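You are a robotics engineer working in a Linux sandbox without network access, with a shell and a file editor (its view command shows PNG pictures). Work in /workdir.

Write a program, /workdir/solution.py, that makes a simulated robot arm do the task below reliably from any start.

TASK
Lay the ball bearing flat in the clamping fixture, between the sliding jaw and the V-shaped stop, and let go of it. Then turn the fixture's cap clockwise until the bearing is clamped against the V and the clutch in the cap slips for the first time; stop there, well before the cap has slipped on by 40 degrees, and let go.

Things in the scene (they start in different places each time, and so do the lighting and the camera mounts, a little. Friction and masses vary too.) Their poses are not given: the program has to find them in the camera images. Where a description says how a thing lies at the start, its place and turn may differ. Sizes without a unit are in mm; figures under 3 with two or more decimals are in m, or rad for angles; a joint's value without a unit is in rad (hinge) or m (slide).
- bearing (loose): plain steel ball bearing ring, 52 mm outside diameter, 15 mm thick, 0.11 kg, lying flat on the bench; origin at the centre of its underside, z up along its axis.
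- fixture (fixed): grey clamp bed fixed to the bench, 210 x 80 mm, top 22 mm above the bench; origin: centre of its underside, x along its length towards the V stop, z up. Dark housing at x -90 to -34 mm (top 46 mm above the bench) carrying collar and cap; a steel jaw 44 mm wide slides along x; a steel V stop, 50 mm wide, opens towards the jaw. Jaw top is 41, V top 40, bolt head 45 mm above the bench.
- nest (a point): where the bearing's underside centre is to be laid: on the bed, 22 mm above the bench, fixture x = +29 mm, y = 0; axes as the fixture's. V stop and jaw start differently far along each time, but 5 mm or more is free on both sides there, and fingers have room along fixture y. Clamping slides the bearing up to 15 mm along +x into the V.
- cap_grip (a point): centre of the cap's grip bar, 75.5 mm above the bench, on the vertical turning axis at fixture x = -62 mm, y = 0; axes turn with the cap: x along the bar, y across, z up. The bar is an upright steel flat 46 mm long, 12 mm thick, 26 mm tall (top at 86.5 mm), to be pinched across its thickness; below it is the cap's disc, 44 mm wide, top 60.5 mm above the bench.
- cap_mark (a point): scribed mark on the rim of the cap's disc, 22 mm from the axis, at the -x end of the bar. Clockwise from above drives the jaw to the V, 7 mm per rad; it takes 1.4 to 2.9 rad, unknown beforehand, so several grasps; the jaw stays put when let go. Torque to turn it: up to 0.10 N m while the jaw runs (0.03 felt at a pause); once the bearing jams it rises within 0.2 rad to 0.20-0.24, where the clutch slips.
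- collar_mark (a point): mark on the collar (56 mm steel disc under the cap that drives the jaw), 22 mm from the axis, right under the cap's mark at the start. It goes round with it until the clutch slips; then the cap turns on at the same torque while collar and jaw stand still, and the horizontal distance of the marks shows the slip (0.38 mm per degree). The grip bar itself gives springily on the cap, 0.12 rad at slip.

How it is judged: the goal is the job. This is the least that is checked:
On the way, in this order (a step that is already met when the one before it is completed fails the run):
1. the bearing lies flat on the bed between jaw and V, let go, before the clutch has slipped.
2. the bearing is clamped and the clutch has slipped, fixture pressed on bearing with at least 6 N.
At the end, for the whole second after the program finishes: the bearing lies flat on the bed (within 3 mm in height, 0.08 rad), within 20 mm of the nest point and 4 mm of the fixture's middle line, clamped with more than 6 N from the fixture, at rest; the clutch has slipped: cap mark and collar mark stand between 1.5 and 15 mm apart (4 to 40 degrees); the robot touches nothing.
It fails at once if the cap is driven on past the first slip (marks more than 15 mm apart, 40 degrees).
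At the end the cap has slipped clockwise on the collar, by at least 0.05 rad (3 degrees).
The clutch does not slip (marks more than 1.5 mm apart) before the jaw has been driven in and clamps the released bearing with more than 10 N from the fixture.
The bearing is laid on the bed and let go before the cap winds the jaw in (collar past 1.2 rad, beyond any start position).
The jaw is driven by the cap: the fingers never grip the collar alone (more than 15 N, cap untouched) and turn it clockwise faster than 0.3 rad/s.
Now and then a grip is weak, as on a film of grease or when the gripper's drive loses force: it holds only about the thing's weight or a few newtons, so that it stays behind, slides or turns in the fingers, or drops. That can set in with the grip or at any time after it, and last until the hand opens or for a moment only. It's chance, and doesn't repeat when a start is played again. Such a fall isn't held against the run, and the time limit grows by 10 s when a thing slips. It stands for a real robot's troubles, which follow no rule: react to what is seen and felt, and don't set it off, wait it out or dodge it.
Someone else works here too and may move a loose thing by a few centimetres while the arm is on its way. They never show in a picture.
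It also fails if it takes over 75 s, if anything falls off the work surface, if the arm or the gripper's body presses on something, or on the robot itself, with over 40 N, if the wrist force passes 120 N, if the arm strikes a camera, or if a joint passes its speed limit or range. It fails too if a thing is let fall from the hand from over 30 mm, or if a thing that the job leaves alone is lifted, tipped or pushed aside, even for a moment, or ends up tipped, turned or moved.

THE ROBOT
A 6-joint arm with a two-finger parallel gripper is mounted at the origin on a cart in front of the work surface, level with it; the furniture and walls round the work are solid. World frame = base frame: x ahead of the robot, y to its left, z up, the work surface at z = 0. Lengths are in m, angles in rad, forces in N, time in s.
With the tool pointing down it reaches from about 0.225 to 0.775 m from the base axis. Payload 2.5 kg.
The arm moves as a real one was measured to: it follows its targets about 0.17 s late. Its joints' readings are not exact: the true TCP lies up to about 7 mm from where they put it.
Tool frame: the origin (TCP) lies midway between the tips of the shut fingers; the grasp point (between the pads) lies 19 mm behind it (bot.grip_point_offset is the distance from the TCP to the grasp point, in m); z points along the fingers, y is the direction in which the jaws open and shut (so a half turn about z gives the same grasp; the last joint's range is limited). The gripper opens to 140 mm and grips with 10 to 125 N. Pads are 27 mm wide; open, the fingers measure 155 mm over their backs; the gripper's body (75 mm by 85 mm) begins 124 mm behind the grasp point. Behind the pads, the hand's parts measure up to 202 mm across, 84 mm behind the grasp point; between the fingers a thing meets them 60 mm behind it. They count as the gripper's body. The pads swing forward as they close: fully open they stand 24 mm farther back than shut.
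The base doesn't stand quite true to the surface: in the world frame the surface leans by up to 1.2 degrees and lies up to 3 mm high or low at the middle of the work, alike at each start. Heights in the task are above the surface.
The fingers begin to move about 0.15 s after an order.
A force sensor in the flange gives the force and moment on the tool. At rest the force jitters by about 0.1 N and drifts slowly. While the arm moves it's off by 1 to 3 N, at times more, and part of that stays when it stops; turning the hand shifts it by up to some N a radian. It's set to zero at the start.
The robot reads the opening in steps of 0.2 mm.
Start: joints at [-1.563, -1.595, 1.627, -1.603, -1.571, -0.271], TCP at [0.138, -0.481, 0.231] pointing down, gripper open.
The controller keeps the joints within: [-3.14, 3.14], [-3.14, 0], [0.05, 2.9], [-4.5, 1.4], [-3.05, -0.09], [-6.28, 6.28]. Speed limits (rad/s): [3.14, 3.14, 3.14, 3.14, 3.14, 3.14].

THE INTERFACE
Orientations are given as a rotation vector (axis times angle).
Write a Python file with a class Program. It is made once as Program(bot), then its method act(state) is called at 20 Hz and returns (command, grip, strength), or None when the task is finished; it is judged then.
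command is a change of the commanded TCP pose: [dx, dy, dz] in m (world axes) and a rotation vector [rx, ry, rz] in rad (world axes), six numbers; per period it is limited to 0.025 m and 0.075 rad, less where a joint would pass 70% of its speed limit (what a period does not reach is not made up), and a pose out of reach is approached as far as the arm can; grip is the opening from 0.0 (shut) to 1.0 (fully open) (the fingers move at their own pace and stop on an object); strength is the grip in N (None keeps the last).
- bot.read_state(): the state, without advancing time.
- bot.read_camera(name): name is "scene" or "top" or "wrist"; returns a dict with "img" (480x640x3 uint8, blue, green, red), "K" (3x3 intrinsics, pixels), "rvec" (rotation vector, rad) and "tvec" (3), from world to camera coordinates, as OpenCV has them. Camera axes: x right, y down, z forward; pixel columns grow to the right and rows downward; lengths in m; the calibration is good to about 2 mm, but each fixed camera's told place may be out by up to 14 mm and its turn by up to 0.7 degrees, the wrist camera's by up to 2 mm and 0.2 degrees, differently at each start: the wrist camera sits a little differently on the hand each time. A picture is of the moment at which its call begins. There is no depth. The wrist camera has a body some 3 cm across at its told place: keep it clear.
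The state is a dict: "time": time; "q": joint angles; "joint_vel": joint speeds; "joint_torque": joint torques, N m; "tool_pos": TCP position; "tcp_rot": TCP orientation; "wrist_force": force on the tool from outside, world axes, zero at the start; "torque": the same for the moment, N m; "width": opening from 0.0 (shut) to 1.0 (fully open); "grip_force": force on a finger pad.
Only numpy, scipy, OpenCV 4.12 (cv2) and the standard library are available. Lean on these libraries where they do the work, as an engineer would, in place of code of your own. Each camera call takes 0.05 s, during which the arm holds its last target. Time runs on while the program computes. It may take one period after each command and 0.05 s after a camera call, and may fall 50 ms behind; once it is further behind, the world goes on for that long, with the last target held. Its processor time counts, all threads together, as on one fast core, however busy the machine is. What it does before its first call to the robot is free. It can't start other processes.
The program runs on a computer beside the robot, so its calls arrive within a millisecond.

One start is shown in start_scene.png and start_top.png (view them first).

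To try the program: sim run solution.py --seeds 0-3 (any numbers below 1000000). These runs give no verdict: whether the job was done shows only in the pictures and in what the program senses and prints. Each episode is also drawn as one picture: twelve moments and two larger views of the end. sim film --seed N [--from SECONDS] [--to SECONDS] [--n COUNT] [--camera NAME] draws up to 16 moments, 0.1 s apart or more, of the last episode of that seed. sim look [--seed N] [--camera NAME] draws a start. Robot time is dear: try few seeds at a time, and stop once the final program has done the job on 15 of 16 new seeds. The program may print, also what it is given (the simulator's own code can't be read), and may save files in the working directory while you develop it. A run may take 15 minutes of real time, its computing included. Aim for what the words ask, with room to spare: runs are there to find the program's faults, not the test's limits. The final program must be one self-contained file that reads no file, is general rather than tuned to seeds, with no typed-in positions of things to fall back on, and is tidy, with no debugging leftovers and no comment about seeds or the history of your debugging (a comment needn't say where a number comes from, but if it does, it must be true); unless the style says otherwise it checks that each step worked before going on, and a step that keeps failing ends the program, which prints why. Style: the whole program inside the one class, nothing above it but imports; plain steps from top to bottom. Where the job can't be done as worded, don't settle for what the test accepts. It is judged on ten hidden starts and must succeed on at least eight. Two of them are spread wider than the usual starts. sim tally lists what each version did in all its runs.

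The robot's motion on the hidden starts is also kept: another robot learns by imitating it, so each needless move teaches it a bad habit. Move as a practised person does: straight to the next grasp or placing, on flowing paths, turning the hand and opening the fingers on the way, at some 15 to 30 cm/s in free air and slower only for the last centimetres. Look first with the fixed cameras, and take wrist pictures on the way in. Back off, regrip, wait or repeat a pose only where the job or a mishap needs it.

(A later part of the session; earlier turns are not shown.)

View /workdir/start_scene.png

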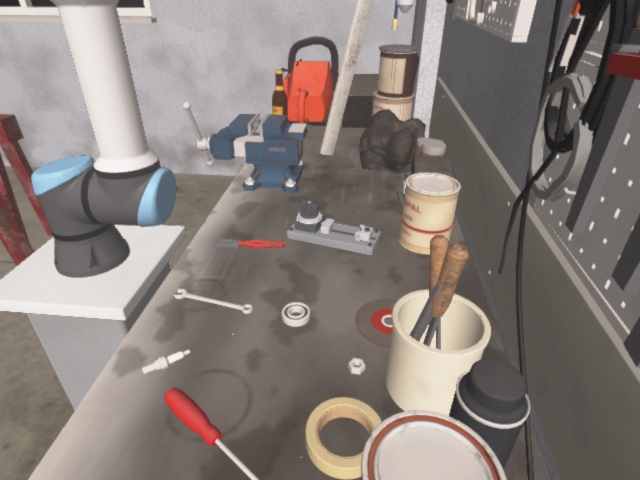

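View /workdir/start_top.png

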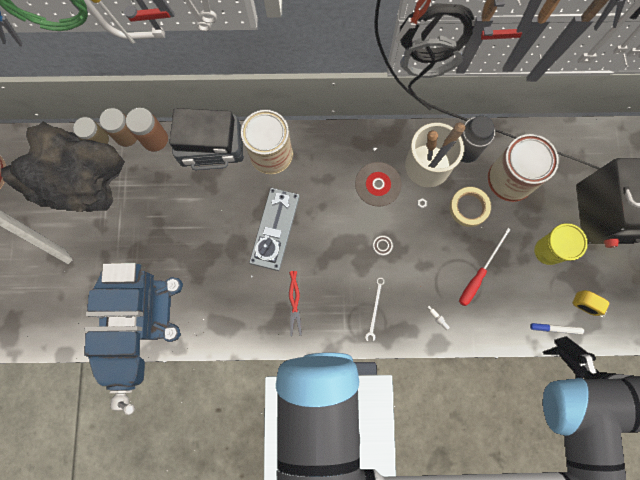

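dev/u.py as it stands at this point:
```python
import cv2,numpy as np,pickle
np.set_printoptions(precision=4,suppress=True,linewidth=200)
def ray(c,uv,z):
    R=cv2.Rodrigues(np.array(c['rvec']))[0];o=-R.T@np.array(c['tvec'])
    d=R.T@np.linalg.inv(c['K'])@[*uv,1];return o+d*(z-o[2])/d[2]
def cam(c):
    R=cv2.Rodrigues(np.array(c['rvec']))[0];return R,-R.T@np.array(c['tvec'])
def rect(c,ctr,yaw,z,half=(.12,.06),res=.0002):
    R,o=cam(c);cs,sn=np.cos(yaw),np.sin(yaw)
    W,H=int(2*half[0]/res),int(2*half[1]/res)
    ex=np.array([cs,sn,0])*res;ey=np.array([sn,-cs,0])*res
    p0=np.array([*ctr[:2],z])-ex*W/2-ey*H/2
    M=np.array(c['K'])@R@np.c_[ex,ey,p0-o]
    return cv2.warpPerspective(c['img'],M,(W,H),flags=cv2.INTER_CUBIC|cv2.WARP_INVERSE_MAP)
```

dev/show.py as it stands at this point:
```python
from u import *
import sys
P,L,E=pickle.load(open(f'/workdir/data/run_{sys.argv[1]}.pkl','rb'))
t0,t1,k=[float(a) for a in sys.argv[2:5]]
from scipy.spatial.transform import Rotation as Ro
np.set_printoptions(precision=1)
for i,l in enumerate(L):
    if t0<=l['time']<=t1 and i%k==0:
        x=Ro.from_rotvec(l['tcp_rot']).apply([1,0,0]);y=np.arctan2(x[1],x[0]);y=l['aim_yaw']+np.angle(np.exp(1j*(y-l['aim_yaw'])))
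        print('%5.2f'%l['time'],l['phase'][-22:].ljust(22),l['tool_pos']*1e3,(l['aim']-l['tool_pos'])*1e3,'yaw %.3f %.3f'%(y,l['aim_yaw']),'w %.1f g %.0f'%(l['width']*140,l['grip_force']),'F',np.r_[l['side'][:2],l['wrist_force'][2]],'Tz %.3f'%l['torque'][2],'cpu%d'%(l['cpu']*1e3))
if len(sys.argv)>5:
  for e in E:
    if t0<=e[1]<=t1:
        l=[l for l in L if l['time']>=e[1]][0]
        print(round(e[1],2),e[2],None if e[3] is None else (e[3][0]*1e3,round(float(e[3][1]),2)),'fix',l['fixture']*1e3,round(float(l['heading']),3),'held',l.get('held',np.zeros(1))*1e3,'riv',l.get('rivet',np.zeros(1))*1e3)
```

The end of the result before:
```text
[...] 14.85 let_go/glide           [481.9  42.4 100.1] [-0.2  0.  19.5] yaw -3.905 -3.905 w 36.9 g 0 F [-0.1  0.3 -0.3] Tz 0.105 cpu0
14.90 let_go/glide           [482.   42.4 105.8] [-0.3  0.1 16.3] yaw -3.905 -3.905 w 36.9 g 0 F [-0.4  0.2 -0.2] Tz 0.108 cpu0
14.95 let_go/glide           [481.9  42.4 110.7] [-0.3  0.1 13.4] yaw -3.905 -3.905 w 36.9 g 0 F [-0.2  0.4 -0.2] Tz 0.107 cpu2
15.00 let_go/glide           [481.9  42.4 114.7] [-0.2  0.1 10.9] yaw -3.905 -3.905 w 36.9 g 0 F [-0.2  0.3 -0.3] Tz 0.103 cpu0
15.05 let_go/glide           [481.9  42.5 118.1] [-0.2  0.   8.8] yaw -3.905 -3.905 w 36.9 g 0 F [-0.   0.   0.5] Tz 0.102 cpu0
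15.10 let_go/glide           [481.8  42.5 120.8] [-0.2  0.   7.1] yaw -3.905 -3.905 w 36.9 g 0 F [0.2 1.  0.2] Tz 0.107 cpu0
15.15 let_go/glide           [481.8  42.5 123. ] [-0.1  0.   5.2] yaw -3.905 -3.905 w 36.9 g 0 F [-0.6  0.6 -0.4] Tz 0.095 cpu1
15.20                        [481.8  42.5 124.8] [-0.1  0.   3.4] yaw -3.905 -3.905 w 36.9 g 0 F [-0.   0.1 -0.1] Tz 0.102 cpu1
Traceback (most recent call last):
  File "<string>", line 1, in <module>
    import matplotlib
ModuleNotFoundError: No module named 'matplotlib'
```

```bash
cd /workdir; cat > dev/pics.py <<'E'
from u import *
import sys
P,L,E=pickle.load(open(f'/workdir/data/run_{sys.argv[1]}.pkl','rb'))
t0,t1=map(float,sys.argv[2:4]);k=int(sys.argv[4]) if len(sys.argv)>4 else 1
I=[cv2.putText(c['img'].copy(),'%d %.2f'%(i,c['st']['time']),(5,25),0,.8,(0,255,255),2) for i,c in enumerate(P) if t0<=c['st']['time']<=t1][::k][:16]
while len(I)%4:I.append(I[0]*0)
cv2.imwrite('/workdir/m.png',cv2.resize(np.vstack([np.hstack(I[i:i+4]) for i in range(0,len(I),4)]),None,fx=.75,fy=.75,interpolation=cv2.INTER_AREA))
E
python3 dev/pics.py 4710 1.5 20;python3 dev/show.py 4710 5 14.5 3 e
```

View /workdir/m.png

```text
 5.11 ngers/wait_for_fingers [498.2 -85.1   3.1] [-0.  0.  0.] yaw -0.257 -0.257 w 69.9 g 0 F [ 0.4 -0.3  0.2] Tz 0.070 cpu0
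 5.26 ngers/wait_for_fingers [498.3 -85.1   3.2] [-0.1  0.  -0.1] yaw -0.257 -0.257 w 49.1 g 39 F [-4.4  3.8 15.1] Tz 0.070 cpu0
 5.41 lay_bearing/glide      [498.6 -85.2   3.5] [-0.3  0.1  4.9] yaw -0.257 -0.227 w 49.1 g 39 F [0.2 0.2 4.6] Tz 0.063 cpu1
 5.56 lay_bearing/glide      [498.  -85.    6.6] [ 1.2  1.4 34.7] yaw -0.235 -0.056 w 48.9 g 40 F [ 1.  -0.2 -2.5] Tz 0.065 cpu18
 5.76 lay_bearing/glide      [498.8 -83.8  31.2] [10.  19.1 40.2] yaw -0.104 0.094 w 48.9 g 40 F [-0.6 -0.4 -2.8] Tz 0.080 cpu1
 5.96 lay_bearing/glide      [510.4 -62.   67.2] [14.4 45.6 13.2] yaw 0.091 0.265 w 48.9 g 40 F [-0.2 -0.6 -0.4] Tz 0.099 cpu1
 6.11 lay_bearing/glide      [521.1 -30.2  77.5] [10.5 58.6  0.8] yaw 0.215 0.314 w 48.9 g 40 F [ 0.3  0.4 -0.6] Tz 0.089 cpu1
 6.31 lay_bearing/glide      [530.4  19.7  78. ] [  0.4  44.8 -12.5] yaw 0.301 0.330 w 48.9 g 40 F [ 0.9 -0.9 -0.8] Tz 0.087 cpu2
 6.46 lay_bearing/glide      [531.4  52.3  69.3] [  3.5  13.8 -28.6] yaw 0.323 0.346 w 48.9 g 40 F [ 0.3  0.9 -0.7] Tz 0.106 cpu25
 6.66 lay_bearing/glide      [532.5  67.2  47.6] [  6.4  -6.2 -16. ] yaw 0.340 0.356 w 48.9 g 40 F [-0.2  0.1 -1.5] Tz 0.089 cpu0
 6.86 lay_bearing/glide      [538.1  61.6  32.6] [ 2.2 -2.5 -5.9] yaw 0.355 0.361 w 48.9 g 40 F [ 0.6  0.5 -1.6] Tz 0.098 cpu0
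 7.01 lay_bearing/touch_down [539.6  59.6  28. ] [ 0.6 -0.6 -2.8] yaw 0.360 0.361 w 48.9 g 40 F [ 0.4 -0.4 -1.1] Tz 0.104 cpu0
 7.16 lay_bearing/touch_down [540.   59.2  25.8] [ 0.2 -0.1 -2.1] yaw 0.361 0.361 w 48.9 g 40 F [ 0.1  0.1 -1.5] Tz 0.101 cpu0
 7.31 ngers/wait_for_fingers [540.5  59.   24.7] [-0.3  0.   0.1] yaw 0.361 0.361 w 48.9 g 41 F [-2.4  0.7 12.2] Tz 0.077 cpu0
 7.46 ngers/wait_for_fingers [540.6  59.   24.9] [-0.3  0.  -0.1] yaw 0.361 0.361 w 48.9 g 40 F [ 0.9 -0.2  2.7] Tz 0.110 cpu1
 7.61 reach_cap/glide        [540.2  59.1  25. ] [ 0.1 -0.  10.3] yaw 0.361 0.361 w 68.1 g 0 F [ 0.1  0.1 -0.2] Tz 0.097 cpu1
 7.81 reach_cap/glide        [540.2  59.1  38. ] [-0.2 -0.1 34.1] yaw 0.361 0.351 w 68.1 g 0 F [0.4 0.3 0.1] Tz 0.090 cpu0
 7.96 reach_cap/glide        [540.2  59.   61.5] [-4.2 -1.5 45.1] yaw 0.353 0.234 w 68.1 g 0 F [ 0.8  0.3 -0.4] Tz 0.108 cpu1
 8.16 reach_cap/glide        [536.1  57.3  99.7] [-27.6  -9.8  22.2] yaw 0.251 0.060 w 68.1 g 0 F [ 2.4  0.4 -0.5] Tz 0.100 cpu0
 8.31 reach_cap/glide        [517.2  50.2 117. ] [-46.1 -16.   -0.9] yaw 0.115 -0.072 w 46.5 g 0 F [0.6 1.1 1.2] Tz 0.090 cpu22
 8.51 reach_cap/glide        [482.3  37.6 117.8] [-27.4  -8.7 -21.9] yaw -0.034 -0.106 w 45.0 g 0 F [ 0.2 -0.3  0.9] Tz 0.080 cpu3
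 8.71 reach_cap/glide        [458.3  29.9  96.1] [ -4.9  -1.2 -20.5] yaw -0.099 -0.123 w 45.0 g 0 F [-0.6 -0.5 -0.8] Tz 0.079 cpu0
 8.86 reach_cap/glide        [454.3  28.9  81.1] [ -0.7  -0.  -12.7] yaw -0.117 -0.128 w 45.0 g 0 F [-0.2 -0.5  0. ] Tz 0.075 cpu1
 9.06 ngers/wait_for_fingers [453.6  28.9  70.1] [ 0.1  0.1 -3.9] yaw -0.126 -0.129 w 45.0 g 0 F [ 0.4 -0.2 -0.1] Tz 0.077 cpu1
 9.21 ngers/wait_for_fingers [453.6  29.   66.9] [ 0.1  0.  -0.8] yaw -0.129 -0.129 w 45.0 g 0 F [ 0.  -0.2  0.4] Tz 0.069 cpu0
 9.36 ngers/wait_for_fingers [453.7  28.5  66.4] [-0.   0.6 -0.2] yaw -0.129 -0.129 w 10.6 g 25 F [ -2.5 -16.5   8.3] Tz 0.018 cpu0
 9.51 turn_cap               [453.8  28.1  66.5] [-0.2  0.7 -0.3] yaw -0.130 -0.169 w 10.1 g 44 F [-3.1 -6.4  6.4] Tz 0.010 cpu0
 9.66 turn_cap               [453.7  28.   66.5] [-0.5  0.1 -0.4] yaw -0.156 -0.289 w 10.1 g 44 F [-2.3 -5.3  6.3] Tz 0.064 cpu0
 9.81 turn_cap               [453.7  28.   66.5] [-0.5 -0.2 -0.4] yaw -0.250 -0.409 w 10.1 g 44 F [ 0.7 -1.4  4.9] Tz 0.187 cpu0
 9.96 turn_cap               [453.7  28.1  66.5] [-0.3 -0.1 -0.4] yaw -0.365 -0.529 w 10.1 g 44 F [2.  1.8 3.4] Tz 0.157 cpu0
10.11 turn_cap               [453.9  28.3  66.5] [-0.2 -0.  -0.4] yaw -0.484 -0.649 w 10.1 g 44 F [2.  3.3 4.3] Tz 0.141 cpu0
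10.26 turn_cap               [454.1  28.5  66.5] [-0.2  0.1 -0.4] yaw -0.604 -0.769 w 10.1 g 44 F [2.1 3.1 4.4] Tz 0.139 cpu0
10.41 turn_cap               [454.3  28.8  66.5] [-0.2  0.2 -0.4] yaw -0.724 -0.889 w 10.1 g 44 F [1.6 2.3 4. ] Tz 0.128 cpu1
10.56 turn_cap               [454.6  29.   66.5] [-0.2  0.1 -0.4] yaw -0.844 -1.009 w 10.1 g 44 F [1.6 1.2 3.1] Tz 0.136 cpu0
10.71 turn_cap               [454.8  29.2  66.5] [-0.2  0.1 -0.4] yaw -0.964 -1.129 w 10.1 g 44 F [2.  1.  3.6] Tz 0.116 cpu0
10.86 turn_cap               [455.1  29.3  66.5] [-0.3  0.1 -0.4] yaw -1.084 -1.249 w 10.1 g 44 F [2.2 1.4 3.1] Tz 0.124 cpu0
11.01 turn_cap               [455.3  29.4  66.6] [-0.2  0.1 -0.4] yaw -1.204 -1.369 w 10.1 g 44 F [2.4 0.3 2.1] Tz 0.123 cpu0
11.16 turn_cap               [455.6  29.5  66.6] [-0.2  0.1 -0.4] yaw -1.324 -1.489 w 10.1 g 44 F [2.8 0.2 1.7] Tz 0.110 cpu1
11.31 turn_cap               [455.9  29.5  66.5] [-0.2  0.1 -0.4] yaw -1.444 -1.609 w 10.1 g 44 F [2.5 0.5 2.1] Tz 0.103 cpu0
11.46 turn_cap               [456.2  29.5  66.5] [-0.2  0.1 -0.4] yaw -1.564 -1.729 w 10.1 g 44 F [ 2.5 -0.3  2.2] Tz 0.103 cpu0
11.61 turn_cap               [456.6  29.5  66.6] [-0.2  0.1 -0.4] yaw -1.684 -1.849 w 10.1 g 44 F [ 1.5 -0.5  2.1] Tz 0.103 cpu0
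11.76 turn_cap               [456.8  29.4  66.6] [-0.2  0.  -0.4] yaw -1.804 -1.969 w 10.1 g 44 F [ 2.5 -0.7  2.2] Tz 0.094 cpu0
11.91 turn_cap               [457.1  29.2  66.6] [-0.3  0.1 -0.4] yaw -1.924 -2.089 w 10.1 g 44 F [ 2.1 -0.6  2.4] Tz 0.090 cpu0
12.06 turn_cap               [457.3  29.   66.6] [-0.2  0.1 -0.4] yaw -2.044 -2.209 w 10.1 g 44 F [ 2.3 -1.2  2.3] Tz 0.081 cpu0
12.21 turn_cap               [457.6  28.9  66.6] [-0.2  0.1 -0.4] yaw -2.164 -2.329 w 10.1 g 44 F [ 1.7 -1.2  2.7] Tz 0.090 cpu0
12.36 turn_cap               [457.8  28.7  66.6] [-0.3  0.1 -0.4] yaw -2.284 -2.449 w 10.1 g 44 F [ 1.4 -1.7  2.5] Tz 0.166 cpu0
12.51 turn_cap               [458.   28.5  66.6] [-0.3  0.1 -0.4] yaw -2.404 -2.569 w 10.1 g 44 F [ 0.9 -1.9  3.5] Tz 0.242 cpu0
12.66 turn_cap               [458.1  28.2  66.6] [-0.3  0.1 -0.4] yaw -2.524 -2.689 w 10.1 g 44 F [ 0.9 -2.3  3. ] Tz 0.234 cpu0
12.81 turn_cap               [458.3  28.   66.6] [-0.4  0.3 -0.4] yaw -2.644 -2.729 w 10.1 g 44 F [ 1.1 -2.   2.6] Tz 0.241 cpu0
12.96 turn_cap               [458.3  27.8  66.6] [-0.5  0.4 -0.4] yaw -2.711 -2.729 w 10.1 g 44 F [ 1.1 -2.2  3.1] Tz 0.218 cpu0
13.11 turn_cap               [458.3  27.8  66.6] [-0.5  0.4 -0.4] yaw -2.726 -2.729 w 10.1 g 44 F [ 0.8 -2.1  3.1] Tz 0.234 cpu0
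13.26 ngers/wait_for_fingers [458.4  27.8  66.6] [-0.5  0.4 -0.4] yaw -2.729 -2.729 w 10.1 g 44 F [ 0.7 -2.2  2.9] Tz 0.231 cpu0
13.41 ngers/wait_for_fingers [458.3  27.8  66.6] [-0.5  0.5 -0.4] yaw -2.729 -2.729 w 10.1 g 44 F [ 0.8 -2.5  2.8] Tz 0.236 cpu0
13.56 let_go/glide           [457.9  28.2  66.2] [0.  0.  5.2] yaw -2.729 -2.729 w 36.9 g 0 F [0.4 0.5 0.2] Tz -0.021 cpu0
13.71 let_go/glide           [457.7  28.3  69.7] [ 0.2 -0.  22.6] yaw -2.729 -2.729 w 36.9 g 0 F [ 0.2  0.4 -1.2] Tz -0.016 cpu1
13.86 let_go/glide           [457.8  28.2  84.9] [ 0.  -0.  25.7] yaw -2.729 -2.729 w 36.9 g 0 F [ 0.5  0.5 -1.2] Tz -0.027 cpu1
14.01 let_go/glide           [458.1  28.2 103.8] [-0.3  0.1 16.3] yaw -2.729 -2.729 w 36.9 g 0 F [ 0.7 -0.1  0.2] Tz -0.015 cpu0
14.16 let_go/glide           [458.1  28.2 116. ] [-0.2  0.   8.8] yaw -2.729 -2.729 w 36.9 g 0 F [0.5 0.6 0.7] Tz -0.017 cpu0
14.31                        [458.   28.2 122.7] [-0.1  0.   3.4] yaw -2.729 -2.729 w 36.9 g 0 F [0.4 0.3 0.1] Tz -0.009 cpu0
5.56 12 (array([498. , -83.3,  17. ]), 0.02) fix [500.8  65.7   0. ] 0.338 held [ -0.3  -1.6 -10.3] riv [0.]
5.86 13 (array([502.6, -76.1,  61.7]), 0.02) fix [500.8  65.7   0. ] 0.338 held [ -0.3  -1.5 -10.4] riv [0.]
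6.16 14 (array([523.4, -16.4,  89.1]), 0.02) fix [500.8  65.7   0. ] 0.338 held [ -0.4  -1.5 -10.4] riv [0.]
6.46 15 (array([530.4,  53.7,  79.5]), 0.02) fix [512.5  49.7  -2.4] 0.364 held [ -0.5  -1.6 -10.2] riv [0.]
6.76 16 (array([534.9,  65.4,  49.1]), 0.01) fix [512.4  49.6  -1.8] 0.363 held [ -0.4  -1.5 -10.3] riv [0.]
7.71 17 (array([540. ,  60.5,  36.9]), 0.03) fix [512.3  49.7  -1.7] 0.363 held [ -0.4  -1.5 -10.3] riv [454.5  27.6  85.2]
8.01 18 (array([540. ,  60.4,  36.4]), 0.03) fix [512.4  49.6  -2. ] 0.363 held [ -0.4  -1.5 -10.3] riv [454.5  27.6  85.2]
8.31 19 (array([540.4,  60.8,  35.7]), 0.04) fix [512.7  49.9  -1.8] 0.363 held [ -0.4  -1.5 -10.3] riv [452.8  28.4  85.2]
8.61 20 (array([541.2,  61.2,  35.9]), 0.03) fix [512.7  49.9  -1.8] 0.363 held [ -0.4  -1.5 -10.3] riv [453.7  28.9  85.2]
8.91 21 (array([541.3,  61.3,  36.3]), 0.02) fix [512.7  49.9  -1.8] 0.363 held [ -0.4  -1.5 -10.3] riv [453.7  29.1  85.2]
```

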